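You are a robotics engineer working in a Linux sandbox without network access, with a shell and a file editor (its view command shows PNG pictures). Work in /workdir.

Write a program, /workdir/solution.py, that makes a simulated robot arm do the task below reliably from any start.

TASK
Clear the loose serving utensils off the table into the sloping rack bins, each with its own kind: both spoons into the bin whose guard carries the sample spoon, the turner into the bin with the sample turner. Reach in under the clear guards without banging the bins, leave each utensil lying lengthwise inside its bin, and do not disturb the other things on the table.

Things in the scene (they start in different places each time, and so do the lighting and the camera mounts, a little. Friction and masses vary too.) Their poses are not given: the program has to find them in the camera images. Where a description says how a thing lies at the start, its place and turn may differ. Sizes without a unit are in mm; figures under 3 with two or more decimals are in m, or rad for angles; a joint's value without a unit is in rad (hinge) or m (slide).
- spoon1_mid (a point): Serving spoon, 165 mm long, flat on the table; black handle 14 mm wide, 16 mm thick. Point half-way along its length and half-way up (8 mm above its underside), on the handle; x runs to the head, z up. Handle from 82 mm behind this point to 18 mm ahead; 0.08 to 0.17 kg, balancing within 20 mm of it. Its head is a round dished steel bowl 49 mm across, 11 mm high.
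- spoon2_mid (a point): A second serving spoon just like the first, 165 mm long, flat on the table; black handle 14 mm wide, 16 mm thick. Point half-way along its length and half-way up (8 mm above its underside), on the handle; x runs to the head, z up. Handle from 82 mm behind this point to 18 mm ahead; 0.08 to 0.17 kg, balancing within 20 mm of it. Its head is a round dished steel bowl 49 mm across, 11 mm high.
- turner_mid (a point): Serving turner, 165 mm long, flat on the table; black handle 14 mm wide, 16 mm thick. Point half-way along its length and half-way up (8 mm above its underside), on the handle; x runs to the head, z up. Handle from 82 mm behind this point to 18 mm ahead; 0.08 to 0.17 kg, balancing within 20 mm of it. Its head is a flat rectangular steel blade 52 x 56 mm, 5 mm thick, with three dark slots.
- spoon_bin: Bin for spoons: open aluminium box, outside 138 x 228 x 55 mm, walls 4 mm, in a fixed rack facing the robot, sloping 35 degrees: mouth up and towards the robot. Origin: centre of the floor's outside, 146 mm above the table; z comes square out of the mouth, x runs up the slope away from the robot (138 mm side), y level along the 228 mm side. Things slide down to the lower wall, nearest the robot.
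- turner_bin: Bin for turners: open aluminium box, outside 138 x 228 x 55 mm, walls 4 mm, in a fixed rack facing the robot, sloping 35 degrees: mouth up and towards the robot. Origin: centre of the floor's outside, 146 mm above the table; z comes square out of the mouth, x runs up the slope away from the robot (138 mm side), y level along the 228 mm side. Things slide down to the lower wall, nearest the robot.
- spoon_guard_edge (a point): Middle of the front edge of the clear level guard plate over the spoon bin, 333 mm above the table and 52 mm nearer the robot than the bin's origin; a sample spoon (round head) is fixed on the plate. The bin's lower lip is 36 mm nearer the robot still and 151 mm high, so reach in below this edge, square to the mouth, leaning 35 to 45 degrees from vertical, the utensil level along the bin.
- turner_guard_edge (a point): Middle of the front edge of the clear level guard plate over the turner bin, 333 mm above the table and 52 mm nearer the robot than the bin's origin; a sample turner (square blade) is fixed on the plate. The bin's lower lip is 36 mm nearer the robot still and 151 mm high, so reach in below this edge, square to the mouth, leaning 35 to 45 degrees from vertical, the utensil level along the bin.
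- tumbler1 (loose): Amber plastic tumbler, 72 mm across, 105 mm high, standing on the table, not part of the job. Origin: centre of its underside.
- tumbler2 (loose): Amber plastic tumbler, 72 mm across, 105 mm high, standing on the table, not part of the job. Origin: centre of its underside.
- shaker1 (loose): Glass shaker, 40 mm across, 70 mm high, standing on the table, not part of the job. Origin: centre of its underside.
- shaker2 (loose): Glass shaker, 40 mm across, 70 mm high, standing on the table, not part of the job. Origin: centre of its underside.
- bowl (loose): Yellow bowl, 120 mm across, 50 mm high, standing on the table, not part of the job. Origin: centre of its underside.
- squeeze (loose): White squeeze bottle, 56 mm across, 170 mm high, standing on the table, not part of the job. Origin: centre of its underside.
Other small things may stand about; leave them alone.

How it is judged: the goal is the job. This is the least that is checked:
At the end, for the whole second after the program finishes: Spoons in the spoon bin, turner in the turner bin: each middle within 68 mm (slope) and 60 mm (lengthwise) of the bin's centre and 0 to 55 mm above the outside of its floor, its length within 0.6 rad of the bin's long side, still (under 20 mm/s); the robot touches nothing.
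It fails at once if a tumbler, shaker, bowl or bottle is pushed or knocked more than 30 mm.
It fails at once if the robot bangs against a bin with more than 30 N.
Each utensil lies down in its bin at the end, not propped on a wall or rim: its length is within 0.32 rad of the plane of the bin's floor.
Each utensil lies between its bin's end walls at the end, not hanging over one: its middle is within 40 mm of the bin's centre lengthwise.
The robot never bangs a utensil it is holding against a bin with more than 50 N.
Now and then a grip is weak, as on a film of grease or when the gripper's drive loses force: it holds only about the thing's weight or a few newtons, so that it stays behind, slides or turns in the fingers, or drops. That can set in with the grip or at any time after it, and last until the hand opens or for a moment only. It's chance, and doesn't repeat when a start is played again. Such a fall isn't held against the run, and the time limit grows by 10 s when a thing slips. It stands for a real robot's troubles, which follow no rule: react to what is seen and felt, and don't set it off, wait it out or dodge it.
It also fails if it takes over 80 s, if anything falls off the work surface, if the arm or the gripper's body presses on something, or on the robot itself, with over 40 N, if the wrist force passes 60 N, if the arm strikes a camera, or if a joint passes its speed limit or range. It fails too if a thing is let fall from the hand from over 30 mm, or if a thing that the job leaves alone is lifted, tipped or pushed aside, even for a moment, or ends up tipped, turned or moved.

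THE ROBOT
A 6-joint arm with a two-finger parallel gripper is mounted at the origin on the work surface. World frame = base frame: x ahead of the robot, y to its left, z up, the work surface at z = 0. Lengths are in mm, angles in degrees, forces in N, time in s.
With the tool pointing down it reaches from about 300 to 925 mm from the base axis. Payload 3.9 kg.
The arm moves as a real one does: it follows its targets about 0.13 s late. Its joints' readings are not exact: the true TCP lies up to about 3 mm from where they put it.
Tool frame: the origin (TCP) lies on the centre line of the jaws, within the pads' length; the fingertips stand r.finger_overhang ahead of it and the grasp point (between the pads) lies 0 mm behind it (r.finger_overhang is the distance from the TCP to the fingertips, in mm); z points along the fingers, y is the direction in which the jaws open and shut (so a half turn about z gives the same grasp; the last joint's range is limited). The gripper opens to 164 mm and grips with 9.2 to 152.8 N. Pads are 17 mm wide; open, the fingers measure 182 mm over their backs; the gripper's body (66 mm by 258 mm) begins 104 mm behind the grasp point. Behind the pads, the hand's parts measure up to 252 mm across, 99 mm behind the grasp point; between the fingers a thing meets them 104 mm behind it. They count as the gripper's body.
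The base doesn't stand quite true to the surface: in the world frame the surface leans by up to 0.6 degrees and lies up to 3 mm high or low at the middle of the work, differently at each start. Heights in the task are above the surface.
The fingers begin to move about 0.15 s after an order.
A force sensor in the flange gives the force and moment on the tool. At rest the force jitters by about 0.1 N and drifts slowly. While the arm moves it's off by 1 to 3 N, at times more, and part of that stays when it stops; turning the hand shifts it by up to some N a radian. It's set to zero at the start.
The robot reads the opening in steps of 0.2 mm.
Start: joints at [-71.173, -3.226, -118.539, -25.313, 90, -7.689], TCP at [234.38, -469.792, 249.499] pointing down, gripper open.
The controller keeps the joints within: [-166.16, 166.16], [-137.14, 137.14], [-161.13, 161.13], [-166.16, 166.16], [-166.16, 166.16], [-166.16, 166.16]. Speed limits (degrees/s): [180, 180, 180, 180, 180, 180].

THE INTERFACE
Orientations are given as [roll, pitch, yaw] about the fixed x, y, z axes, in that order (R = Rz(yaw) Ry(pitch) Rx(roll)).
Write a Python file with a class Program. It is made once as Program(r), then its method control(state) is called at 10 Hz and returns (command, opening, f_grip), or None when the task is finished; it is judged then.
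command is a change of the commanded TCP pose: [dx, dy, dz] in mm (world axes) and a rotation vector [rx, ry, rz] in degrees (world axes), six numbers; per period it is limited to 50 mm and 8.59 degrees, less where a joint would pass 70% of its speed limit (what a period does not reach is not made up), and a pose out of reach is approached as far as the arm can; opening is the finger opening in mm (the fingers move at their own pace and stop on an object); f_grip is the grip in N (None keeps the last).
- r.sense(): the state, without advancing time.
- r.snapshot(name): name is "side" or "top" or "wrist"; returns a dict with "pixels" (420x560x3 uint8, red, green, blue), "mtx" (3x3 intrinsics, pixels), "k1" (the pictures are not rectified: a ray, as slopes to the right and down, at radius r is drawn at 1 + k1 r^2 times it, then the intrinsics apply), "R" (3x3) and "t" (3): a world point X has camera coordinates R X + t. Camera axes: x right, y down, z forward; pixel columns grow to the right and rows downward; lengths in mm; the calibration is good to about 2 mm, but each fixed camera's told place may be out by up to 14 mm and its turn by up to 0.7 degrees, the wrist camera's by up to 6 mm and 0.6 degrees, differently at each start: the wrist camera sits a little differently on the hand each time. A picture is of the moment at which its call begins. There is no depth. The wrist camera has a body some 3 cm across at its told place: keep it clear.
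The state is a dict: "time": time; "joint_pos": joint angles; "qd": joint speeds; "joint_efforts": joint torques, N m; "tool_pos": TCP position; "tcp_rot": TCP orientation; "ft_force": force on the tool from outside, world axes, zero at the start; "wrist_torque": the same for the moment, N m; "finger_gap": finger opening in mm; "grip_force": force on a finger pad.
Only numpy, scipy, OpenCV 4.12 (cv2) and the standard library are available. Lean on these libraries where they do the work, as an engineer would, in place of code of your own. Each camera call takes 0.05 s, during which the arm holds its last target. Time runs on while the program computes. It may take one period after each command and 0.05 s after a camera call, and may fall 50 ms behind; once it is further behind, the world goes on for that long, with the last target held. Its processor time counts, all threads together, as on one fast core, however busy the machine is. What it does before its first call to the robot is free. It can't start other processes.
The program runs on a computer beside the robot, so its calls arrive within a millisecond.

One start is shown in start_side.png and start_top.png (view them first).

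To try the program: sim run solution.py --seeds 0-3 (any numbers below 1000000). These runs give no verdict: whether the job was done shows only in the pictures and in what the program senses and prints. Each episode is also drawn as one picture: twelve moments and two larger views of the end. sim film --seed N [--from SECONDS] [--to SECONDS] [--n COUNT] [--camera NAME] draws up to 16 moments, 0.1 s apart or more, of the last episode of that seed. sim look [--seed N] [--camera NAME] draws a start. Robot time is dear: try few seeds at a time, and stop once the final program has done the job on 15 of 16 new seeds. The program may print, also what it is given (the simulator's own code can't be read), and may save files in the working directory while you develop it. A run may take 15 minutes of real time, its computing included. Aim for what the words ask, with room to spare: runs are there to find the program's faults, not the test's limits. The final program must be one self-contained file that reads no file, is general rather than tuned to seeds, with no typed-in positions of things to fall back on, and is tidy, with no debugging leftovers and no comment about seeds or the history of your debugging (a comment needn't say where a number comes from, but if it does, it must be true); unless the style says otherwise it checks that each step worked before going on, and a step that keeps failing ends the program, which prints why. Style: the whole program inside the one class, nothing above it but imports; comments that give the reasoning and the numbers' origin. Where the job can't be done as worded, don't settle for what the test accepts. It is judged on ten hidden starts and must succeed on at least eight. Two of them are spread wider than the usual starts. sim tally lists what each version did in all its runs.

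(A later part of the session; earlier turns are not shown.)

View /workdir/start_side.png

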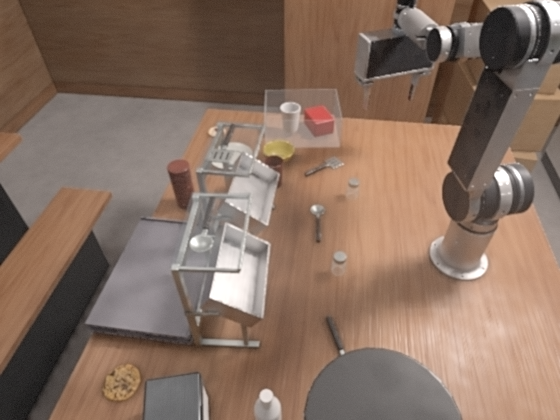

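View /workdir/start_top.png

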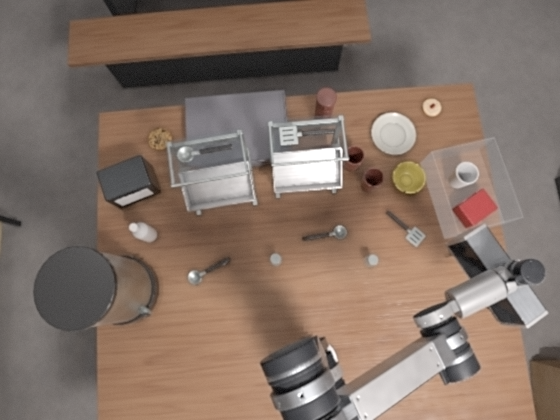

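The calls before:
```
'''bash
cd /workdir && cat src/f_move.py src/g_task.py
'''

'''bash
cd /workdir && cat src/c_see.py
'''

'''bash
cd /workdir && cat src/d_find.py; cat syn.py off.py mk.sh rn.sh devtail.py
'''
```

```text
    # ------------------------------------------------------------------ moving

    def control(self, state):
        self.state = state
        return next(self.steps, None)

    def here(self):
        """The measured TCP in table coordinates."""
        return self.apply(np.linalg.inv(self.table), self.state["tool_pos"])

    def command(self, pose):
        """One period's order: step the target to `pose`."""
        target = self.table @ self.frame(pose)
        turn = Rotation.from_matrix(target[:3, :3] @ self.sent[:3, :3].T).as_rotvec(degrees=True)
        step = np.r_[target[:3, 3] - self.sent[:3, 3], turn]
        self.sent, self.pose = target, np.array(pose, float)
        return step, self.opening, self.grip

    def wait(self, periods):
        for _ in range(periods):
            yield self.command(self.pose)

    def settle(self):
        """Wait for the arm, which trails its target, and check that it has arrived."""
        for _ in range(8):
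            if abs(self.state["qd"]).max() < 2.5 and np.linalg.norm(self.here() - self.pose[:3]) < 2:
                return
            yield from self.wait(1)
        # The controller drops what it can't reach in a period; make that up.
        self.sent = self.tool_frame(self.state)
        yield from self.wait(5)
        if np.linalg.norm(self.here() - self.pose[:3]) > 3:
            raise self.Trouble("the arm does not reach its target")

    def timed(self, path, speed):
        """One pose per period along a polyline; `speed` is mm/s, for all legs or for each.
        Turning is held to 80 and the joints to 105 degrees/s, inside the controller's limits
        of 86 and 126. Averaging over three periods rounds off starts, stops and corners."""
        path = np.array(path, float)
        dense = np.vstack([np.linspace(a, b, 10, endpoint=False) for a, b in zip(path, path[1:])] + [path[-1]])
        turns = Rotation.from_matrix(self.axes(dense))
        lapse = np.max([
            np.linalg.norm(np.diff(dense[:, :3], axis=0), axis=1)
            / np.repeat(np.broadcast_to(speed, len(path) - 1), 10),
            np.degrees((turns[1:] * turns[:-1].inv()).magnitude()) / 80,
            abs(np.diff(self.joints(dense)[0], axis=0)).max(axis=1) / 105], axis=0)
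        clock = np.r_[0, np.cumsum(lapse + 1e-6)]
        ticks = np.linspace(0, clock[-1], int(np.ceil(clock[-1] / 0.1)) + 1)
        poses = np.array([np.interp(ticks, clock, column) for column in dense.T]).T
        poses = np.vstack([poses[0], poses, poses[-1], poses[-1]])
        return (poses[:-2] + poses[1:-1] + poses[2:]) / 3

    def move(self, *path, speed=450, feel=15):
        """Go through the poses; on a push of `feel` newtons back off and return False.
        The sensor's zero wanders as the hand turns, so a push is a change within 0.3 s."""
        forces, trail = [self.state["ft_force"]], [self.pose]
        for pose in self.timed([self.pose, *path], speed):
            yield self.command(pose)
            forces.append(self.state["ft_force"])
            trail.append(pose)
            if np.linalg.norm(forces[-1] - forces[-4:][0]) > feel:
                for back in trail[-2:-5:-1]:
                    yield self.command(back)
                return False
            if np.linalg.norm(np.array(trail[-5:])[:, :3] - self.here(), axis=1).min() > 35:
                raise self.Trouble("the arm does not follow its path")
            self.check_held()
        return True

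    def go(self, *path, speed=450):
        """A move on which nothing should be met."""
        if not (yield from self.move(*path, speed=speed)):
            raise self.Trouble(f"the hand met something unseen near {self.here().round()}")

    def check_held(self):
        """The jaws keep pressing, so they fall shut when the 14 mm handle goes."""
        if self.held and self.state["finger_gap"] < 6:
            self.held = None
            raise self.Slip

    def jaws(self, opening, grip):
        """Open or shut the jaws, and wait until they are there or press on something."""
        self.opening, self.grip = opening, grip
        for _ in range(15):
            gap = self.state["finger_gap"]
            yield from self.wait(1)
            still = abs(self.state["finger_gap"] - gap) < 0.3
            if abs(self.state["finger_gap"] - opening) < 1 or (
                    opening < gap and still and self.state["grip_force"] > 0.5 * grip):
                return

    def survey(self):
        """Five pictures from above the guards: three of the table, two leaning towards the racks."""
        self.sent = self.tool_frame(self.state)
        self.pose = np.r_[self.state["tool_pos"], 0, 0, self.state["tcp_rot"][2]]
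        first, top = self.look("wrist"), self.look("top")
        views = []
        for lookout in self.LOOKOUTS:
            yield from self.go(lookout)
            yield from self.settle()
            views.append(self.look("wrist"))
        self.calibrate(views[::2], views[1::2], top)
        self.read_samples(views[1::2] + [top])
        self.empty_bins = views[1::2]
        self.mask_hand(first)
        # The arm stands elsewhere in a second picture from above; keep what is in both.
        later = self.look("top")
        for colour in ("grey", "white", "metal", "other"):
            setattr(top, colour, np.minimum(getattr(top, colour), getattr(later, colour)))
        self.map_table([self.mask_racks(view) for view in [top, first] + views])

    # ------------------------------------------------------------------ handling

    def pad(self, held):
        """The point, in the tool frame, at which the pads pinch the handle."""
        return np.array([0, 0, (self.grip_height(held.pitch) - 8) / np.cos(np.radians(held.pitch))])

    def seat_match(self, held):
        """Take a picture; returns a function that tells how well a seat (the utensil's frame in
        the tool frame) agrees with it."""
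        view = self.mask_racks(self.look("wrist"))
        points, grey = self.utensil_pattern(held.kind)
        P = self.camera(view, view.tool)
        return lambda seat: self.likeness([view], [P], self.apply(seat, points), grey)

    def lying(self, held):
        """[x, y, heading] of the held utensil."""
        T = self.frame(self.pose) @ held.seat
        return np.r_[T[:2, 3], np.degrees(np.arctan2(T[1, 0], T[0, 0]))]

    def grip_handle(self, thing, hold):
        """Shut the jaws gently and measure how the handle has come to lie between them: it may
        slide as it swings round, and the corners of pitched pads may leave it a little askew."""
        yield from self.jaws(0, 20)
        self.grip = self.GRIP
        yield from self.wait(1)
        held = self.seated(thing, hold, self.pose)
        match, square = self.seat_match(held), held.seat

        def seat(slide, skew):
            return square @ self.flat(hold.along, 0, skew) @ self.flat(slide - hold.along, 0, 0)

        rough = max(itertools.product(range(-18, 19, 6), range(-9, 10, 3)), key=lambda p: match(seat(*p)))
        slide, held.skew = max(itertools.product(rough[0] + np.arange(-4, 5, 2), rough[1] + np.arange(-2, 3)),
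                               key=lambda p: match(seat(*p)))
        if match(seat(slide, held.skew)) < 0.6:  # the picture is no help
            slide, held.skew = 0, 0
        held.seat = seat(slide, held.skew)
        self.note("grip", self.state["finger_gap"], slide, held.skew, match(held.seat))
        thing.place = self.lying(held)
        return held

    def take(self, thing, hold, path):
        """Look again from close by, come down and grip. False if that has to be planned anew."""
        self.opening = hold.opening
        yield from self.go(*path)
        yield from self.settle()
        views, expected = [self.mask_racks(self.look("wrist"))], thing.place
        for slide in (0, -20, 20):
            guess = np.r_[self.apply(self.flat(*expected), (slide, 0, 0))[:2], expected[2]]
            seen = self.fit_utensil(views, thing.kind, guess)
            if seen.fit > 0.75:
                break
        self.note("look", thing.kind, seen.place - thing.place, seen.fit, [round(v) for v in vars(hold).values()])
        if seen.fit < 0.55:
            yield from self.search()
            return False
        thing.place, points = seen.place, self.obstacles(but=thing)
        pose = self.grip_pose(thing.place, hold)
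        if abs(pose - self.grip_pose(expected, hold)).max() > 10 or self.hold_room(thing, hold, points) < -3:
            return False
        # The table is very stiff (about 23 N per mm), so the last 5 mm are crept.
        rise = self.hover(pose) - pose
        if not (yield from self.move(pose + 0.7 * rise, pose + 0.1 * rise, pose, speed=(100, 100, 20), feel=6)):
            if self.here()[2] > pose[2] + 6:  # a finger has come down on top of something
                yield from self.go(self.hover(pose), speed=150)
                return False
            yield from self.go(np.r_[pose[:2], self.here()[2] + 1.5, pose[3:]])
        held = yield from self.grip_handle(thing, hold)
        square = self.pose + (0, 0, 0, 0, 0, held.skew)
        if abs(held.skew) > 3 and self.pose_room(square, 20, points)[0] >= -2:
            yield from self.jaws(20, 20)
            yield from self.go(square)
            held = yield from self.grip_handle(thing, hold)
        if not 11 < self.state["finger_gap"] < 18:
            yield from self.let_go(hold.opening)
            return False
        self.held = held
        self.loose = [u for u in self.loose if u is not thing]
        return True

    def let_go(self, opening):
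        """Release a utensil that lies on the table, and back off."""
        self.held = None
        yield from self.jaws(opening, 20)
        yield from self.go(self.hover(self.pose), speed=200)

    def leave(self):
        """Let go of the held utensil on the table, noting where it lies."""
        self.loose.append(SimpleNamespace(kind=self.held.kind, place=self.lying(self.held)))
        yield from self.let_go(30)

    def shift(self):
        """Move the held utensil into the open, from where it can be taken properly."""
        way = self.way_to_open_table(self.pose, self.held, self.obstacles())
        if way:
            yield from self.go(*way[0], speed=[80] + [250] * (len(way[0]) - 1))
            yield from self.move(way[1], speed=40, feel=6)
        yield from self.leave()

    def lay_down(self, seat, swing):
        """Put down a utensil that has swung in the fingers: land its low end, then, gripping
        lightly, lower the hand on an arc about that end so that it comes to lie flat."""
        held, points = self.held, self.obstacles()
        hanging = SimpleNamespace(kind=held.kind, seat=seat)
        rest = np.r_[self.pose[:2], self.grip_height(held.pitch) + 2, 0, held.pitch, self.pose[5]]
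        R = self.axes(rest)[0]
        ends = (self.apply(seat, [(-82.5, 0, 8), (82.5, 0, 8)]) - self.pad(held)) @ R.T
        low = ends[ends[:, 2].argmin()]
        length = np.linalg.norm(low)
        away = np.sign(swing) * np.array([np.cos(np.radians(rest[5])), np.sin(np.radians(rest[5]))])
        arc = np.array([np.r_[away * length * (np.cos(a) - 1), length * np.sin(a), 0, 0, 0]
                        for a in np.linspace(np.radians(abs(swing)), 0, 5)])
        arc = np.vstack([arc[0] + (0, 0, 30, 0, 0, 0), arc])
        for dx, dy in sorted(itertools.product(range(-60, -241, -30), range(-240, 241, 40)), key=lambda d: np.hypot(*d)):
            spot = rest + (dx, dy, 0, 0, 0, 0)
            poses, swept = spot + arc, spot + arc * (1, 1, 0, 1, 1, 1)
            if self.pose_room(np.vstack([poses, swept]), 40, points, held).min() >= 10:
                path = self.route(self.pose, poses[0], 14, points, hanging)
                if path is not None:
                    break
        else:
            raise self.Trouble("there is no room to put down a utensil that has turned in the fingers")
        yield from self.go(*path, speed=300)
        self.grip = 10
        yield from self.move(*poses[1:], speed=70, feel=20)
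        if self.pose[2] > rest[2] + 15:
            raise self.Trouble("a utensil that turned in the fingers will not lie down")
        yield from self.leave()

    def refine_rack(self, rack, lean):
        """Fit the rack again from inside its mouth, where the arm's own errors are those that
        will hold at the release. This view says little about depth, so that is hardly moved."""
        view, model = self.look("wrist"), self.rack_outline()
        P, leaning = self.camera(view) @ rack.frame, self.rigid((0, -np.radians(lean), 0))

        def change(p):
            return self.rigid((0, 0, np.radians(p[3])), self.apply(leaning, p[:3]))

        p, good = self.fit_outlines(np.zeros(4), np.zeros(4), np.array([2.5, 2.5, 0.6, 0.3]),
                                    lambda p: [(view, P @ change(p), model, True)], (7, 5, 3))
        self.note("rack", p, good)
        if good[0] >= 20 and abs(p[:3]).max() < 7:
            rack.frame, rack.heading = rack.frame @ change(p), rack.heading + p[3]

    def still_level(self):
        """Check by the wrist camera that the utensil has not swung about the jaws' axis, as it
        does in a weak grip. If it has, put it down to be taken afresh."""
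        yield from self.settle()
        held = self.held
        match, pad = self.seat_match(held), self.pad(held)

        def seat(swing, skew):
            return (self.rigid((0, np.radians(swing), 0), pad) @ self.rigid((0, 0, np.radians(skew)))
                    @ self.rigid(shift=-pad) @ held.seat)

        fits = {p: match(seat(*p)) for p in itertools.product(range(-90, 91, 6), (-4, -2, 0, 2, 4))}
        best = max(fits, key=fits.get)
        level = max(fit for (swing, _), fit in fits.items() if abs(swing) <= 6)
        self.note("seat", best, fits[best], level, self.state["finger_gap"], self.state["grip_force"])
        if level > fits[best] - (0.05 if fits[best] > 0.8 else 0.15):
            return True
        print(f"The {held.kind} has swung about {abs(best[0])} degrees in the fingers; putting it down.")
        yield from self.lay_down(seat(*best), best[0])
        return False

    def reach_in(self, rack, side, lean):
        """From in front of the bin to the release pose. False if something stops it on the way."""
        # A second spoon is let go 4 mm sooner, as the first lies just below it.
        early = 4.0 * (self.held.kind in self.stowed)
        if not (yield from self.move(*self.entry_path(rack, self.held, side, lean)[0][1:4], speed=150, feel=12)):
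            return False
        yield from self.settle()
        self.refine_rack(rack, lean)
        entry = self.entry_path(rack, self.held, side, lean, early)[0]
        # A lighter grip lets the utensil give way should it touch the wall or the floor.
        self.grip = 30
        done = yield from self.move(*entry[4:], speed=(45, 35), feel=7)
        self.note("in", done, self.state["finger_gap"], self.state["grip_force"], self.pose[:3] - entry[-1, :3])
        yield from self.wait(2)
        self.check_held()
        # Stopped within the last 18 mm, it is well below the lip and rests on something.
        return np.linalg.norm(self.pose[:3] - entry[-1, :3]) < 18

    def stow(self):
        """Carry the held utensil to its bin and leave it there, unless it has to be put down."""
        held, start = self.held, self.pose + (0, 0, 25, 0, 0, 0)
        way, rack = self.way_to_bin(start, held, self.obstacles()), self.rack_for(held.kind)
        if way is None:
            yield from self.shift()
            return
        side, lean, path = way
        self.note("way", side, lean)
        yield from self.go(start, *path, speed=[120] + [400] * len(path))
        if not (yield from self.still_level()):
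            return
        try:
            released = yield from self.reach_in(rack, side, lean)
        except self.Slip:
            # Dropped beyond the lip, it is in the bin already; the last look will tell if not.
            released = self.apply(np.linalg.inv(rack.frame), self.here())[0] > -80
            print(f"The {held.kind} slipped out at the bin's mouth.")
        if released and self.held:
            self.held = None
            f0 = self.state["ft_force"]
            yield from self.jaws(22, 20)  # 4 mm a side is all the lip allows
            yield from self.wait(4)  # while the handle rolls off the lower finger
            self.note("open", self.state["ft_force"] - f0)
            self.look("wrist")
        self.grip = self.GRIP
        way_out = [pose for pose in self.entry_path(rack, held, side, lean)[0][-2::-1] if pose[2] > self.pose[2] + 2]
        way_out = way_out or [path[-1]]
        yield from self.go(*way_out, speed=([60, 100] + [220] * 3)[-len(way_out):])
        if released:
            self.stowed.append(held.kind)
        elif self.held is None:
            raise self.Slip
        elif (yield from self.still_level()):
            yield from self.lay_down(held.seat, 0)

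    # ------------------------------------------------------------------ the job

    def visit(self, lookout):
        """Go to a lookout with the hand empty and take a picture."""
        self.opening = 14
        path = self.route(self.pose, lookout, 60, self.obstacles())
        yield from self.go(*(path if path is not None else [np.r_[self.pose[:2], 400, self.pose[3:]], lookout]))
        yield from self.settle()
        return self.look("wrist")

    def search(self):
        """Find the utensils afresh, from as many lookouts as it takes to see all that are left."""
        lookouts, views, missing = list(self.LOOKOUTS), [], self.missing()
        while lookouts:
            # The lookouts that face the racks show less of the table, so they come later.
            lookouts.sort(key=lambda pose: np.linalg.norm(pose[:2] - self.pose[:2]) + 15 * pose[4])
            views.append(self.mask_racks((yield from self.visit(lookouts.pop(0)))))
            self.loose = self.find_utensils(views, missing)
            if len(self.loose) == len(missing):
                return

    def missing(self):
        """The kinds of the utensils that are not in their bins yet."""
        return list((Counter(self.KINDS) - Counter(self.stowed)).elements())

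    def inspect(self):
        """Look into both bins and over the table in front of them. Whatever has bounced out
        is to be done again; a bin in which no handle lies lengthwise ends the job."""
        views, empty = [], []
        stations = zip(self.LOOKOUTS[1::2], self.racks, self.empty_bins)
        for lookout, rack, before in sorted(stations, key=lambda station: abs(station[0][1] - self.pose[1])):
            view = yield from self.visit(lookout)
            if not self.handle_lies_in(rack, before, view):
                empty.append(rack.kind)
            views.append(self.mask_racks(view))
        self.loose = [u for u in self.find_utensils(views, self.KINDS) if u.fit > 0.7]
        for thing in self.loose:
            self.stowed.remove(thing.kind)
        if empty and not self.loose:
            raise self.Trouble(f"no {empty[0]} can be seen lying lengthwise in its bin")

    def note(self, *a):
        print(round(self.state["time"], 1), *a)

    def run(self):
        """The whole job, one order per period."""
        try:
            yield from self.survey()
            for _ in range(12):
                if not self.loose and self.missing():
                    yield from self.search()
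                    if not self.loose:
                        raise self.Trouble(f"a {self.missing()[0]} is nowhere to be seen on the table")
                if not self.loose:
                    if self.state["time"] < 73:  # the last look takes 5 of the 80 s
                        yield from self.inspect()
                    if not self.loose:
                        print("All three utensils are in their bins.")
                        return
                thing, hold, path, direct = self.choose()
                try:
                    if (yield from self.take(thing, hold, path)):
                        yield from (self.stow() if direct else self.shift())
                except self.Slip:
                    print(f"The {thing.kind} slipped out of the fingers; looking for it.")
                    self.note("SLIP", self.pose)
                    yield from self.search()
            raise self.Trouble("too many attempts have failed")
        except self.Trouble as trouble:
            print(f"Stopped: {trouble}.")
```

```text
    # ------------------------------------------------------------------ pictures

    def look(self, name):
        """Take a picture and sort its pixels by colour.

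        Log colour ratios do not change with exposure or shadow. On the red/blue ratio wood
        stands at about 0.45 and steel, glass, black and white at 0; across it the tumblers
        lie on the red side of wood and the bowl far on the yellow side."""
        state, shot = self.r.sense(), self.r.snapshot(name)
        K = np.array(shot["mtx"], float)
        height, width = shot["pixels"].shape[:2]
        if name not in self.lens:
            self.lens[name] = cv2.initUndistortRectifyMap(
                K, np.array([shot["k1"], 0, 0, 0]), None, K, (width, height), cv2.CV_32FC2)[0]
        rgb = cv2.remap(shot["pixels"], self.lens[name], None, cv2.INTER_CUBIC,
                        borderMode=cv2.BORDER_REPLICATE).astype(np.float32)
        red, green, blue = cv2.split(cv2.log(cv2.GaussianBlur(rgb, (0, 0), 0.6) + 8))
        warm, hue, light = red - blue, green - (red + blue) / 2, (red + green + blue) / 3
        wood = np.s_[:height // 2:4, ::4] if name == "wrist" else np.s_[height // 3::4, ::4]
        woody = (warm[wood] > 0.25) & (abs(hue[wood]) < 0.1)
        level, tint = 0.45, -0.03
        if woody.sum() > 200:
            level, tint = float(np.median(warm[wood][woody])), float(np.median(hue[wood][woody]))
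        hue = cv2.GaussianBlur(hue - warm * (tint / level), (0, 0), 0.8)
        told, tool = np.eye(4), self.tool_frame(state)
        told[:3, :3], told[:3, 3] = shot["R"], shot["t"]
        view = SimpleNamespace(
            name=name, K=K, told=told, tool=tool, gap=state["finger_gap"], light=light,
            weight=1.0 if name == "wrist" else 0.5,
            grey=np.clip(1.25 - 1.5 * warm / level, 0, 1),
            red=np.clip(-hue / 0.04 - 0.4, 0, 1), yellow=np.clip(hue / 0.1 - 0.6, 0, 1))
        # Black plastic mirrors the wood's colour at a slant, but stays darker than any shadow.
        size = 25 if name == "wrist" else 11
        view.dark = np.clip(cv2.morphologyEx(light, cv2.MORPH_BLACKHAT, np.ones((size, size))) * 3 - 1, 0, 1)
        view.metal = np.maximum(view.grey, view.dark * (1 - view.red))
        view.white = view.grey * np.clip((light - cv2.blur(light, (3 * size, 3 * size))) * 5 + 1.5, 0, 1)
        view.other = np.maximum(view.metal, np.maximum(view.red, view.yellow))
        both = cv2.merge([light, 1.5 * warm])
        view.dx = cv2.Sobel(both, -1, 1, 0, scale=1 / 8)
        view.dy = cv2.Sobel(both, -1, 0, 1, scale=1 / 8)
        self.mask_hand(view)
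        return view

    def tool_frame(self, state):
        T = np.eye(4)
        T[:3, :3] = Rotation.from_euler("xyz", state["tcp_rot"], degrees=True).as_matrix()
        T[:3, 3] = state["tool_pos"]
        return T

    def camera(self, view, frame=None):
        """3x4 projection from table coordinates, or from a frame given in world coordinates."""
        fix = self.mount[view.name]
        T = self.rigid(np.radians(fix[:3]), fix[3:]) @ view.told
        return view.K @ (T @ (self.table if frame is None else frame))[:3]

    @staticmethod
    def project(P, points):
        p = points @ P[:, :3].T + P[:, 3]
        return p[..., :2] / np.maximum(p[..., 2:], 1)

    def mask_hand(self, view):
        """Mark the pixels that show the scene rather than the hand."""
        view.seen = np.zeros(view.light.shape, np.float32)
        view.seen[5:-5, 7:-7] = 1
        if view.name == "wrist":
            P, half = self.camera(view, view.tool), view.gap / 2
            parts = [list(itertools.product((35, -60), (-200, 200), (-104, -150)))]
            for side in (-1, 1):
                tip = itertools.product((-11, 11), (side * (half - 2), side * (half + 10)), (12,))
                root = itertools.product((-20, 20), (side * (half - 2), side * (half + 15)), (-85,))
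                slide = itertools.product((-23, 23), (side * half, side * (half + 48)), (-85, -104))
                parts += [list(tip) + list(root), list(slide)]
            for part in parts:
                corners = self.project(P, np.array(part, float)).astype(np.int32)
                cv2.fillConvexPoly(view.seen, cv2.convexHull(corners), 0)

    # The part of the table that is mapped: everything the hand can get near.
    MAP_X, MAP_Y = (120, 860), (-680, 680)

    def plan_view(self, view, image, z, cell):
        """Redraw a picture as a map (rows along x, columns along y) of the level plane at z."""
        to_table = np.array([[0, cell, self.MAP_X[0]], [cell, 0, self.MAP_Y[0]], [0, 0, z], [0, 0, 1]])
        size = int(np.ptp(self.MAP_Y) / cell), int(np.ptp(self.MAP_X) / cell)
        return cv2.warpPerspective(image, self.camera(view) @ to_table, size,
                                   flags=cv2.INTER_LINEAR | cv2.WARP_INVERSE_MAP)

    def section(self, views, colour, z, cell):
        """Map of one colour at height z, averaged over the views that see each spot. What
        really is at that height falls on the same spot in all of them; the rest is smeared."""
        total, count = 0, 0
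        for view in views:
            seen = self.plan_view(view, view.seen, z, cell) * view.weight
            total = total + seen * self.plan_view(view, getattr(view, colour), z, cell)
            count = count + seen
        return total / np.maximum(count, 0.1)

    def map_point(self, row, column, cell):
        return np.array([self.MAP_X[0] + row * cell, self.MAP_Y[0] + column * cell], float).T

    @staticmethod
    def sample(image, pixels):
        pixels = np.asarray(pixels, np.float32)
        flat = pixels if pixels.ndim == 3 else pixels[None]
        values = cv2.remap(image, flat, None, cv2.INTER_LINEAR)
        return values if pixels.ndim == 3 else values[0]

    # ------------------------------------------------------------------ fitting outlines

    def outline(self, edges, step):
        """Sample edges (start, end, radius, shade). A radius moves the edge sideways in the
        picture, to the flank of a rod; shade is 1 or -1 if one side is known to be the darker."""
        rows = []
        for a, b, radius, shade in edges:
            points = self.line(a, b, step)
            along = (points[-1] - points[0]) / np.linalg.norm(points[-1] - points[0])
            rows.append(np.c_[points, np.tile([*along, radius, shade], (len(points), 1))])
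        rows = np.vstack(rows)
        return SimpleNamespace(points=rows[:, :3], along=rows[:, 3:6], radius=rows[:, 6], shade=rows[:, 7])

    def rack_outline(self):
        """The bin's rim, the guard's front rod and the black handle of the sample."""
        rim = self.in_bin([(-69, -114, 55), (-69, 114, 55), (69, 114, 55), (69, -114, 55)])
        edges = [(rim[i], rim[(i + 1) % 4], 0, 0) for i in range(4)]
        for side in (-1, 1):
            x, z, radius = self.ROD
            edges.append(((x, -100, z), (x, 100, z), side * radius, 0))
            x, z, radius = self.SAMPLE
            edges.append(((x, -75, z), (x, 10, z), side * radius, side))
        return self.outline(edges, 7)

    def hand_outline(self, gap):
        """The dark pads' tips and near edges, and the edge of the black panel on the body."""
        (x, z), (inset, near, far) = self.PANEL, self.PAD
        edges = [((x, -60, z), (x, 90, z), 0, -1)]
        for side in (-1, 1):
            y, tip = side * (gap / 2 + inset), self.r.finger_overhang
            edges += [((5, y, tip), (-4, y, tip), 0, side),
                      ((near, y, tip - 6), (far, y, tip - 36), 0, -side)]
        return self.outline(edges, 3)

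    def match(self, view, P, model, window, masked):
        """Look across each point of an outline for the edge in the picture. Returns the
        normals, where along them the points should lie, and how clear each edge is."""
        pixels = self.project(P, model.points)
        along = self.project(P, model.points + model.along) - pixels
        normal = np.c_[-along[:, 1], along[:, 0]] / np.linalg.norm(along, axis=1)[:, None].clip(1e-6)
        flank = model.radius * view.K[0, 0] / (model.points @ P[2, :3] + P[2, 3]).clip(1)
        offsets = np.arange(-window, window + 0.01, 0.25)
        scan = pixels[:, None] + (flank[:, None] + offsets)[..., None] * normal[:, None]
        slope = (self.sample(view.dx, scan) * normal[:, None, :1]
                 + self.sample(view.dy, scan) * normal[:, None, 1:])
        shade = model.shade[:, None]
        strength = np.where(shade == 0, np.linalg.norm(slope, axis=2), slope[..., 0] * shade)
        if masked:
            strength = strength * (self.sample(view.seen, scan).min(axis=1, keepdims=True) > 0.99)
        strength = ndimage.gaussian_filter1d(strength, 2, axis=1)
        inner = strength[:, 1:-1]
        peak = (inner >= strength[:, 2:]) & (inner > strength[:, :-2]) & (inner > 0.012)
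        score = peak * inner * np.exp(-0.5 * (offsets[1:-1] / (0.7 * window)) ** 2)
        best = score.argmax(axis=1)
        clear = np.clip(inner[np.arange(len(best)), best] / 0.06, 0, 1) * peak.any(axis=1)
        return normal, (pixels * normal).sum(1) + offsets[best + 1], clear

    def fit_outlines(self, start, mean, spread, sightings, windows):
        """Adjust parameters, held to mean +- spread, until outlines lie on the pictures' edges.
        sightings(p) lists (view, projection, outline, is it part of the scene).
        Returns the parameters and, per sighting, how many points ended within a pixel."""
        p = np.array(start, float)
        for window in windows:
            # The hand is near the camera, so the same error moves it by more pixels.
            found = [self.match(view, P, model, window * (1 if scene else 2.5), scene)
                     for view, P, model, scene in sightings(p)]
            normal, goal, clear = (np.concatenate(column) for column in zip(*found))

            def miss(q):
                pixels = np.vstack([self.project(P, model.points) for _, P, model, _ in sightings(q)])
                return (pixels * normal).sum(1) - goal

            error = miss(p)
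            J = np.array([(miss(p + 0.01 * e) - error) / 0.01 for e in np.eye(len(p))]).T
            step = np.zeros(len(p))
            for scale in (1.0, 0.5, 0.3, 0.3):
                # Neighbouring points err together, so each counts for a sixth of a measurement.
                weight = clear / 6 / (1 + ((error + J @ step) / (scale * window)) ** 2)
                step = -np.linalg.solve(J.T @ (J * weight[:, None]) + np.diag(spread ** -2.0),
                                        J.T @ (weight * error) + (p - mean) / spread ** 2)
            p = p + step
        good = (abs(miss(p)) < 1) & (clear > 0)
        return p, [part.sum() for part in np.split(good, np.cumsum([len(f[1]) for f in found])[:-1])]

    # ------------------------------------------------------------------ racks and calibration

    def spot_racks(self, views):
        """Rough [x, y, heading] of both racks, right one first: slide a drawing of a rack's
        straight edges over maps of edge strength made at those edges' heights."""
        cell = 4
        edges = [(151, (-88, -110), (-88, 110)), (231, (25, -110), (25, 110)),
                 (333, (-48, -110), (-48, 110))]
        for y in (-112, 112):
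            edges += [(333, (-44, y), (80, y)), (171, (-88, y), (-32, y)), (211, (-32, y), (25, y))]
        strength = {}
        for z, lengthwise in {(z, a[0] == b[0]) for z, a, b in edges}:
            total, count = 0, 0
            for view in views:
                picture = self.plan_view(view, cv2.merge([view.light, view.grey]), z, cell)
                seen = cv2.erode(self.plan_view(view, view.seen, z, cell), np.ones((5, 5))) > 0.99
                across, along = (abs(cv2.Sobel(picture, -1, *order)).sum(axis=2) for order in ((0, 1), (1, 0)))
                total = total + seen * np.clip((across - along) * (1 if lengthwise else -1) / 0.7, -1, 1)
                count = count + seen
            mean = (total / np.maximum(count, 1)).astype(np.float32)
            strength[z, lengthwise] = np.pad(cv2.GaussianBlur(mean, (0, 0), 0.8), 45)
        rows, columns = mean.shape
        headings = np.arange(-20, 21, 2.0)
        score = np.zeros((len(headings), rows, columns), np.float32)
        for k, heading in enumerate(headings):
            turn = self.flat(0, 0, heading)[:2, :2]
            for z, a, b in edges:
                for i, j in np.rint(self.line(a, b, 18) @ turn.T / cell).astype(int) + 45:
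                    score[k] += strength[z, a[0] == b[0]][i:i + rows, j:j + columns]
        racks = []
        for _ in range(2):
            k, i, j = np.unravel_index(score.argmax(), score.shape)
            racks.append([*self.map_point(i, j, cell), headings[k]])
            score[:, :, max(0, j - 55):j + 55] = -np.inf  # racks are 228 mm wide and can't overlap
        return np.array(sorted(racks, key=lambda rack: rack[1]))

    def calibrate(self, near, facing, top):
        """Fit both cameras' mounting errors, the table's plane and the racks' places together.
        The hand's outline ties the wrist camera to the fingers; the racks tie in the rest."""
        rough, from_top = self.spot_racks(facing), self.spot_racks([top])
        rack_model, hand_model = self.rack_outline(), self.hand_outline(near[0].gap)

        def sightings(p):
            self.mount = {"wrist": p[:6], "top": p[6:12]}
            middle = np.array([550.0, 0, 0])  # the table's height is told for the middle of the work
            self.table = self.rigid(np.radians([*p[12:14], 0]), middle + (0, 0, p[14])) @ self.rigid(shift=-middle)
            frames = [self.flat(*p[15:18]), self.flat(*p[18:21])]
            cameras = [(view, self.camera(view)) for view in facing + near + [top]]
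            return ([(view, P @ T, rack_model, True) for T in frames for view, P in cameras]
                    + [(view, self.camera(view, view.tool), hand_model, False) for view in near])

        # Spreads are about 0.6 of the told bounds on the errors; the racks are left free.
        spread = np.repeat([0.5, 3.5, 0.45, 9, 0.35, 2, 100], [3, 3, 3, 3, 2, 1, 6])
        mean = np.r_[np.zeros(15), rough.ravel()]
        start = mean.copy()
        start[9:12] = top.told[:3, :2] @ (from_top - rough)[:, :2].mean(axis=0)
        p, good = self.fit_outlines(start, mean, spread, sightings, (7, 7, 5, 4, 3, 2, 2))
        count = len(facing + near) + 1
        if min(sum(good[:count]), sum(good[count:2 * count])) < 150:
            raise self.Trouble("the racks could not be made out")
        for view in near + facing:
            self.mask_hand(view)
        self.racks = [SimpleNamespace(frame=self.flat(*place), heading=place[2], pitches=None)
                      for place in (p[15:18], p[18:21])]
        return p, good

    def read_samples(self, views):
        """The turner's bin is the one whose sample shows the three dark slots."""
        slots = np.array([[(36 + x, y, 341) for x in np.arange(-2, 3) * 8.0] for y in range(46, 70, 4)])
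        stripes = []
        for rack in self.racks:
            contrast = []
            for view in views:
                pixels = self.project(self.camera(view) @ rack.frame, slots)
                if self.sample(view.seen, pixels).min() > 0.99:
                    row = self.sample(view.light, pixels).mean(axis=0)
                    contrast.append(row[1::2].min() - row[::2].max())
            stripes.append(np.mean(contrast) if contrast else np.nan)
        if not abs(stripes[0] - stripes[1]) > 0.05:
            raise self.Trouble("the samples on the guards could not be told apart")
        for rack, value in zip(self.racks, stripes):
            rack.kind = "turner" if value == max(stripes) else "spoon"
        return stripes
```

```text
    # ------------------------------------------------------------------ things on the table

    def mask_racks(self, view):
        """Leave out the pixels in which bins and guards hide the table."""
        box = self.in_bin(list(itertools.product((-72, 72), (-117, 117), (-2, 57))))
        guard = np.array(list(itertools.product((-55, 92), (-117, 117), (322, 345))), float)
        for rack, part in itertools.product(self.racks, (box, guard)):
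            P = self.camera(view) @ rack.frame
            if (part @ P[2, :3] + P[2, 3]).min() > 20:
                corners = self.project(P, part).astype(np.int32)
                cv2.fillConvexPoly(view.seen, cv2.convexHull(corners), 0)
        return view

    def open_table(self, shape, cell):
        """Map that is 0 in, between and behind the racks, whose parts look like utensils."""
        corners = np.vstack([self.apply(rack.frame, [(x, y, 0) for x in (-50, 400) for y in (-118, 118)])
                             for rack in self.racks])
        cells = (corners[:, 1::-1] - (self.MAP_Y[0], self.MAP_X[0])) / cell
        return cv2.fillConvexPoly(np.ones(shape, np.uint8), cv2.convexHull(cells.astype(np.int32)), 0) > 0

    @staticmethod
    def utensil_distance(kind, x, y):
        """Signed distance from a utensil's outline seen from above."""
        def box(a, b, half):
            return np.maximum(abs(x - (a + b) / 2) - (b - a) / 2, abs(y) - half)
        head = np.hypot(x - 58, y) - 24.5 if kind == "spoon" else box(30.5, 82.5, 28)
        return np.minimum(np.minimum(box(-82.5, 18, 7.5), box(18, 36, 5)), head)

    def utensil_pattern(self, kind):
        """Points in a band along the outline, and how grey each should look."""
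        x, y = np.mgrid[-90:91:2.5, -35:36:2.5].reshape(2, -1)
        distance = self.utensil_distance(kind, x, y)
        z = np.where((x > 28) & (kind == "turner"), 4, 8)
        band = abs(distance) < 6
        return np.c_[x, y, z][band], np.clip(0.5 - distance[band] / 4, 0, 1)

    def likeness(self, views, cameras, points, grey):
        """Correlation between a pattern and what the views show at its points."""
        total, count = 0, 0
        for view, P in zip(views, cameras):
            pixels = self.project(P, points)
            seen = self.sample(view.seen, pixels) * view.weight
            total, count = total + seen * self.sample(view.grey, pixels), count + seen
        weight = np.minimum(count, 1)
        if weight.sum() < 0.1 * len(points):
            return 0.0
        c = np.cov(total / np.maximum(count, 1e-3), grey, aweights=weight)
        return c[0, 1] / np.sqrt((c[0, 0] + 0.005) * (c[1, 1] + 1e-6))

    def fit_utensil(self, views, kind, place):
        """Refine a utensil's [x, y, heading] on the table; `fit` is 1 for a perfect match."""
        points, grey = self.utensil_pattern(kind)
        cameras = [self.camera(view) for view in views]
        result = optimize.minimize(
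            lambda p: -self.likeness(views, cameras, self.apply(self.flat(*p), points), grey),
            place, method="Nelder-Mead",
            options=dict(initial_simplex=place + 4 * np.eye(4, 3), xatol=0.3, fatol=0.01, maxfev=90))
        return SimpleNamespace(kind=kind, place=result.x, fit=-result.fun)

    def find_utensils(self, views, wanted):
        """The utensils on the table: a grey bar with a grey head, on wood."""
        cell = 3
        grey = self.section(views, "metal", 8, cell)
        x, y = np.mgrid[-31:32, -31:32] * cell
        best, best_heading = np.zeros_like(grey), np.zeros_like(grey)

        def contrast(inside, outside):
            kernel = inside / inside.sum() - outside / outside.sum()
            return cv2.filter2D(grey, -1, kernel.astype(np.float32))

        for heading in range(0, 360, 12):
            c, s = np.cos(np.radians(heading)), np.sin(np.radians(heading))
            along, across = c * x + s * y, abs(c * y - s * x)
            shaft, head = abs(along + 30) < 48, np.hypot(along - 57, across)
            score = np.minimum(contrast(shaft & (across < 6), shaft & (abs(across - 17) < 5)),
                               contrast(head < 21, (abs(head - 38) < 4) & (along > 35)))
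            best_heading[score > best] = heading
            best = np.maximum(best, score)
        found, best = [], best * self.open_table(best.shape, cell)
        for _ in range(6):
            i, j = np.unravel_index(best.argmax(), best.shape)
            if best[i, j] < 0.2:
                break
            place = np.r_[self.map_point(i, j, cell), best_heading[i, j]]
            cv2.circle(best, (int(j), int(i)), 12, 0, -1)
            near = [view for view in views if self.sample(view.seen, self.project(
                self.camera(view) @ self.flat(*place), np.array([(-50, 0, 8), (55, 0, 8)]))).any()]
            spoon = self.fit_utensil(near, "spoon", place)
            both = dict(spoon=spoon, turner=self.fit_utensil(near, "turner", spoon.place))
            if max(u.fit for u in both.values()) > 0.6 and all(
                    np.hypot(*(spoon.place - other["spoon"].place)[:2]) > 15 for other in found):
                found.append(both)
        # Share out the wanted kinds so that they match best.
        if not found or not wanted:
            return []
        rows, columns = optimize.linear_sum_assignment(
            [[both[kind].fit for kind in wanted] for both in found], maximize=True)
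        return [found[row][wanted[column]] for row, column in zip(rows, columns)]

    def handle_lies_in(self, rack, before, after):
        """Has a dark bar the size of a handle appeared lengthwise on the bin's floor?"""
        cell = 2
        x, y = np.mgrid[-80:41:cell, -110:111:cell].astype(float)
        floor = self.apply(rack.frame, self.in_bin(np.dstack([x, y, np.full(x.shape, 14)])))
        old, new = (self.sample(view.light, self.project(self.camera(view), floor)) for view in (before, after))
        light = new - old
        u, v = np.mgrid[-30:31, -30:31] * cell
        best = 0
        for a in np.radians(np.arange(-30, 31, 3)):
            across, on_handle = u * np.cos(a) - v * np.sin(a), abs(u * np.sin(a) + v * np.cos(a)) < 46
            strips = [on_handle & (abs(across - offset) < 4) for offset in (-15, 0, 15)]
            below, middle, above = (cv2.filter2D(light, -1, strip / strip.sum()) for strip in strips)
            ridge = (np.minimum(below, above) + (below + above) / 2) / 2 - middle
            best = max(best, ridge[(x > -62) & (x < 0) & (abs(y) < 64)].max())
        self.note("bin", rack.kind, best)
        return best > 0.15

    def find_round(self, views, colour, heights, radius, least, taken):
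        """Centres of the upright round things of one colour and radius, away from `taken`."""
        cell = 3
        image = np.min([self.section(views, colour, z, cell) for z in heights], axis=0)
        n = int(radius / cell) + 5
        x, y = np.mgrid[-n:n + 1, -n:n + 1] * cell

        def mean(region):
            return cv2.filter2D(image, -1, (region / region.sum()).astype(np.float32))

        # Its own sides or a neighbour may spoil the surround one way, so one clear pair of
        # opposite flanks is enough; the rim of something bigger has no such pair.
        around, bearing = abs(np.hypot(x, y) - radius - 9) < 5, np.degrees(np.arctan2(y, x))
        flanks = np.array([mean(around & (abs(self.wrap(bearing - a)) < 35)) for a in range(0, 360, 45)])
        score = (mean(np.hypot(x, y) < radius - 1) - 0.3 * flanks.mean(axis=0)
                 - 0.7 * np.maximum(flanks[:4], flanks[4:]).min(axis=0))
        centres, score = [], score * self.open_table(score.shape, cell)
        while score.max() > least:
            i, j = np.unravel_index(score.argmax(), score.shape)
            rows, columns = np.nonzero(score > 0.9 * score[i, j])
            peak = np.hypot(rows - i, columns - j) < 4
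            centre = self.map_point(rows[peak].mean(), columns[peak].mean(), cell)
            if all(np.hypot(*(centre - other)) > 30 for other in taken):
                centres.append(centre)
            cv2.circle(score, (int(j), int(i)), int(1.7 * radius / cell), 0, -1)
        return centres

    def find_strangers(self, views, known):
        """Outlines of the footprints of whatever else stands on the table.
        The first view is the one from above."""
        cell = 4
        foot = np.ones_like(self.plan_view(views[0], views[0].seen, 12, cell))
        covered = np.zeros(foot.shape, bool)
        for view in views:
            seen = self.plan_view(view, view.seen, 12, cell) > 0.99
            other = cv2.dilate(self.plan_view(view, view.other, 12, cell), np.ones((3, 3)))
            foot, covered = np.where(seen, np.minimum(foot, other), foot), covered | seen
        foot = (foot > 0.2) & covered & self.open_table(foot.shape, cell)
        spots = np.argwhere(foot)
        # What a known thing hides from above is no stranger either.
        eye = self.apply(np.linalg.inv(views[0].told @ self.table), (0, 0, 0))
        hidden = eye + (known[:, :3] - eye) * (eye[2] - 12) / (eye[2] - known[:, 2:3])
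        distance = cKDTree(np.vstack([known[:, :2], hidden[:, :2]])).query(
            self.map_point(*spots.T, cell), distance_upper_bound=22)[0]
        foot[tuple(spots[np.isfinite(distance)].T)] = False
        joined = cv2.morphologyEx(foot.astype(np.uint8), cv2.MORPH_CLOSE, np.ones((9, 9)))
        contours = cv2.findContours(joined, cv2.RETR_EXTERNAL, cv2.CHAIN_APPROX_NONE)[0]
        return [self.map_point(contour[:, 0, 1], contour[:, 0, 0], cell) for contour in contours
                if cv2.contourArea(contour) * cell**2 > 20**2]

    def post(self, x, y, radius, height, margin):
        """Surface points of an upright round thing, with the room to be kept from them.
        Heights are known better than places, so 5 mm is room enough above it."""
        height += 5 - margin
        rings = [self.ring(x, y, z, radius, 9) for z in np.linspace(8, height, int(height / 35) + 2)]
        points = np.vstack(rings + [self.ring(x, y, height, r, 14) for r in np.arange(radius - 14, 2, -20)])
        return np.c_[points, np.full(len(points), margin)]

    def rack_points(self, rack):
        """Points along the parts of a rack that the hand or a utensil could meet."""
        edges = []
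        for z in (0, 27, 55):
            box = self.in_bin([(-69, -114, z), (-69, 114, z), (69, 114, z), (69, -114, z)])
            edges += [(box[i], box[(i + 1) % 4]) for i in range(4)]
        edges += [((x, -114, z), (x, 114, z)) for x, z in ((-52, 331), (-50, 339), (36, 355), (88, 339))]
        for side in (-1, 1):
            edges += [((-52, 114 * side, z), (88, 114 * side, z)) for z in (324, 339)]
            edges += [((-73, y * side, 12), (88, y * side, 12)) for y in (98, 110)]  # feet
            edges += [((x, 108 * side, 12), (x, 108 * side, z)) for x, z in ((-55, 106), (80, 333))]
        points = self.apply(rack.frame, np.vstack([self.line(a, b, 9) for a, b in edges]))
        return np.c_[points, np.full(len(points), 7)]

    def utensil_points(self, thing):
        x, y = np.mgrid[-82:83:7.8, -28:29:7].reshape(2, -1)
        inside = self.utensil_distance(thing.kind, x, y) < 1
        points = self.apply(self.flat(*thing.place), np.c_[x, y, np.where(x < 20, 16, 8)][inside])
        return np.c_[points, np.full(len(points), 2)]

    def map_table(self, views):
        """Find the utensils, and turn everything else into points to keep clear of."""
        self.loose = self.find_utensils(views, self.KINDS)
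        heads = [self.apply(self.flat(*u.place), (57, 0, 0))[:2] for u in self.loose]
        # Glass hardly shows, so a shaker is found by its metal cap.
        shakers = self.find_round(views, "grey", [68], 19, 0.65, heads)
        posts = [self.post(*c, 20, 70, 8) for c in shakers]
        posts += [self.post(*c, 36, 105, 9) for c in self.find_round(views, "red", [100], 35, 0.45, [])]
        posts += [self.post(*c, 60, 50, 8) for c in self.find_round(views, "yellow", [48], 60, 0.45, [])]
        # The bottle is only seen from one side, so it is given a wide berth.
        posts += [self.post(*c, 28, 170, 18)
                  for c in self.find_round(views, "white", [70, 110, 150], 22, 0.48, heads + shakers[:2])]
        # A dinner plate stands about as well; it is flat, unlike the other large things.
        posts += [self.post(*c, 86, 25, 8) for c in self.find_round(views, "grey", [15], 84, 0.7, [])]
        for rack in self.racks:
            rack.points = self.rack_points(rack)
        # The height of anything else is unknown. A small thing is taken to be as high as the
        # bottle, a large one as high as the wrist.
        strangers = []
        known = np.vstack(posts + [rack.points for rack in self.racks] + [self.utensil_points(u) for u in self.loose])
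        for edge in self.find_strangers(views, known):
            small = max(cv2.minAreaRect(edge.astype(np.float32))[1]) < 120
            strangers += [np.c_[edge[::3], np.tile((z, 8), (len(edge[::3]), 1))]
                          for z in ((8, 40, 70, 120, 170) if small else (8, 40, 70, 130, 200, 270, 340, 400))]
        self.fixed = np.vstack(posts + strangers)

from t9 import *
import sys
from multiprocessing import Pool
from scipy.spatial import cKDTree
p0=scene(1);F=p0.fixed;static=F[(F[:,1]>530)|(F[:,1]<-470)&(F[:,3]==8)&(F[:,2]!=47)|(F[:,0]<300)&(F[:,1]<250)&(F[:,1]>80)]
def make(seed):
    g=np.random.default_rng(seed);U=g.uniform;p=Program(R());p.trim=0;kinds=g.permutation(['spoon','turner'])
    for k,(y0,y1) in zip(kinds,((-50,5),(262,320))):
        h=U(-8,8);p.racks.append(N(kind=str(k),frame=p.flat(U(612,680),U(y0,y1),h),heading=h,pitches=None));p.racks[-1].points=p.rack_points(p.racks[-1])
    hard=[r.points for r in p.racks]+[static];posts=[]
    def add(f,d):
        for _ in range(500):
            x=f()
            if cKDTree(np.vstack(hard+posts)[:,:2]).query(x[:,:2])[0].min()>d: return x
    for f in (lambda:p.post(U(600,650),U(-425,-385),60,50,8),lambda:p.post(U(570,640),U(-280,-190),36,105,9),lambda:p.post(U(670,760),U(-290,-190),36,105,9),lambda:p.post(U(450,550),U(450,520),28,170,18),lambda:p.post(U(340,430),U(30,140),20,70,8),lambda:p.post(U(275,385),U(-240,-140),20,70,8)):
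        x=add(f,10)
        if x is not None: posts.append(x)
    p.fixed=np.vstack(posts+[static]);p.loose=[]
    for k in p.KINDS:
        while True:
            y=U(-410,400);u=N(kind=k,place=np.array([U(330,600 if y<-150 else 535),y,U(0,360)]));x=p.utensil_points(u)
            if cKDTree(np.vstack(hard+posts)[:,:2]).query(x[:,:2])[0].min()>10: break
        hard.append(x);p.loose.append(u)
    p.pose=p.LOOKOUTS[-1];return p
def one(seed):
    p=make(seed);o=[];t=time.time()
    for _ in range(7):
        if not p.loose: break
        try: th,h,path,direct=p.choose()
        except p.Trouble: return seed,'FAIL',[(u.kind,u.place.round().tolist()) for u in p.loose],[(r.kind,r.frame[:2,3].round().tolist(),round(r.heading),list(r.pitches)) for r in p.racks]
        pose=p.grip_pose(th.place,h);held=p.seated(th,h,pose);p.loose=[u for u in p.loose if u is not th]
        if direct:
            side,lean,path=p.way_to_bin(pose+(0,0,25,0,0,0),held,p.obstacles());p.pose=path[-1];o.append((round(p.trim),int(h.pitch),lean,round(p.entry_path(p.rack_for(th.kind),held,side,lean)[1],1)))
        else:
            w=p.way_to_open_table(pose,held,p.obstacles());p.pose=w[1];p.loose.append(N(kind=th.kind,place=p.lying(held)));p.pose=p.hover(p.pose);o.append('shift')
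    return seed,'ok' if not p.loose else 'LOOP',o,round(time.time()-t,1)
if __name__=='__main__':
    with Pool(4) as P: res=P.map(one,range(int(sys.argv[1])))
    for r in res:
        if r[1]!='ok': print(r)
    ok=[r for r in res if r[1]=='ok'];print(len(ok),'shift',sum('shift' in r[2] for r in ok),'time',np.percentile([r[3] for r in ok],[50,90,100]))
    A=np.array([x for r in ok for x in r[2] if x!='shift']);print('trim',(A[:,0]>0).mean(),'pitch',np.unique(abs(A[:,1]),return_counts=True),'room',np.percentile(A[:,3],[1,5,20,50]))
import pickle,numpy as np,cv2,time,glob,types,os
np.set_printoptions(suppress=True,linewidth=220,precision=2)
def build():
    src=''.join(open(f).read() for f in sorted(glob.glob('/workdir/src/[a-z]_*.py')))
    if 'def run(' not in src: src+='    def run(self): return None\n'
    m=types.ModuleType('sol'); exec(compile(src,'sol','exec'),m.__dict__); return m.Program
Program=build()
class R:
    finger_overhang=11.0
    def sense(s): return s.cur[0]
    def snapshot(s,n): return s.cur[1][n]
def load(s):
    log,sh=pickle.load(open(f'/workdir/data/{s}.pkl','rb')); r=R(); r.cur=sh[0]; p=Program(r)
    def look(i,n='wrist'):
        r.cur=sh[i]; v=p.look(n); c=sh[i][1][n]; v.rgb=cv2.remap(c['pixels'],p.lens[n],None,2); return v
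    return p,look,sh
SEEDS=(0,1,5,7,10,15,18,23)
def rec(s):
    f=open(f'/workdir/data/run{s}.pkl','rb');L=[];S=[]
    while True:
        try: x=pickle.load(f)
        except Exception: return L,S
        (L if x[0]=='log' else S).append(x[1:])
from types import SimpleNamespace as N
def replay(s,t,name='wrist'):
    L,S=rec(s);k=min((i for i in range(len(S)) if name in S[i][1]),key=lambda i:abs(S[i][0]['time']-t));l=[x for x in L if x[0]['time']<S[k][0]['time']-.01][-1]
    r=R();r.cur=S[k];p=Program(r);p.table=l[6];p.mount=l[7];p.pose=l[1];p.state=S[k][0]
    p.racks=[N(frame=f,kind=kd,heading=np.degrees(np.arctan2(f[1,0],f[0,0])),pitches=None) for f,kd in l[8]]
    v=p.look(name);v.rgb=cv2.remap(S[k][1][name]['pixels'],p.lens[name],None,2);return p,v
#!/bin/bash
# solution.py = the program; dev.py = the same plus recording of every picture and state
cd /workdir; cat src/[a-z]_*.py > solution.py
cat solution.py devtail.py > dev.py
#!/bin/bash
cd /workdir; f=$1; shift
for s in "$@"; do sim run $f --seeds $s | grep -v '^1 run'; ls data/r_*.pkl >/dev/null 2>&1 && mv data/r_*.pkl data/run$s.pkl; done; true


import pickle, time
np.set_printoptions(suppress=True, precision=2, linewidth=200, legacy='1.25')
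_Base = Program
class _Rec:
    def __init__(s, r): s.r, s.f, s.finger_overhang = r, open('data/r_%d.pkl' % time.time_ns(), 'wb'), r.finger_overhang
    def put(s, *x): pickle.dump(x, s.f); s.f.flush()
    def sense(s):
        s.st = s.r.sense(); return s.st
    def snapshot(s, n):
        c = s.r.snapshot(n); s.put('shot', s.st, {n: c}); return c
class Program(_Base):
    def __init__(s, r):
        super().__init__(_Rec(r))
    def control(s, st):
        c = super().control(st)
        s.r.put('log', st, s.pose.copy(), s.opening, s.grip, s.held is not None, s.sent.copy(), s.table.copy(), dict(s.mount), [(k.frame, getattr(k, 'kind', None)) for k in s.racks], c)
        if c is None:
            for n in ('top', 'side'): s.r.sense(); s.r.snapshot(n)
        return c
```

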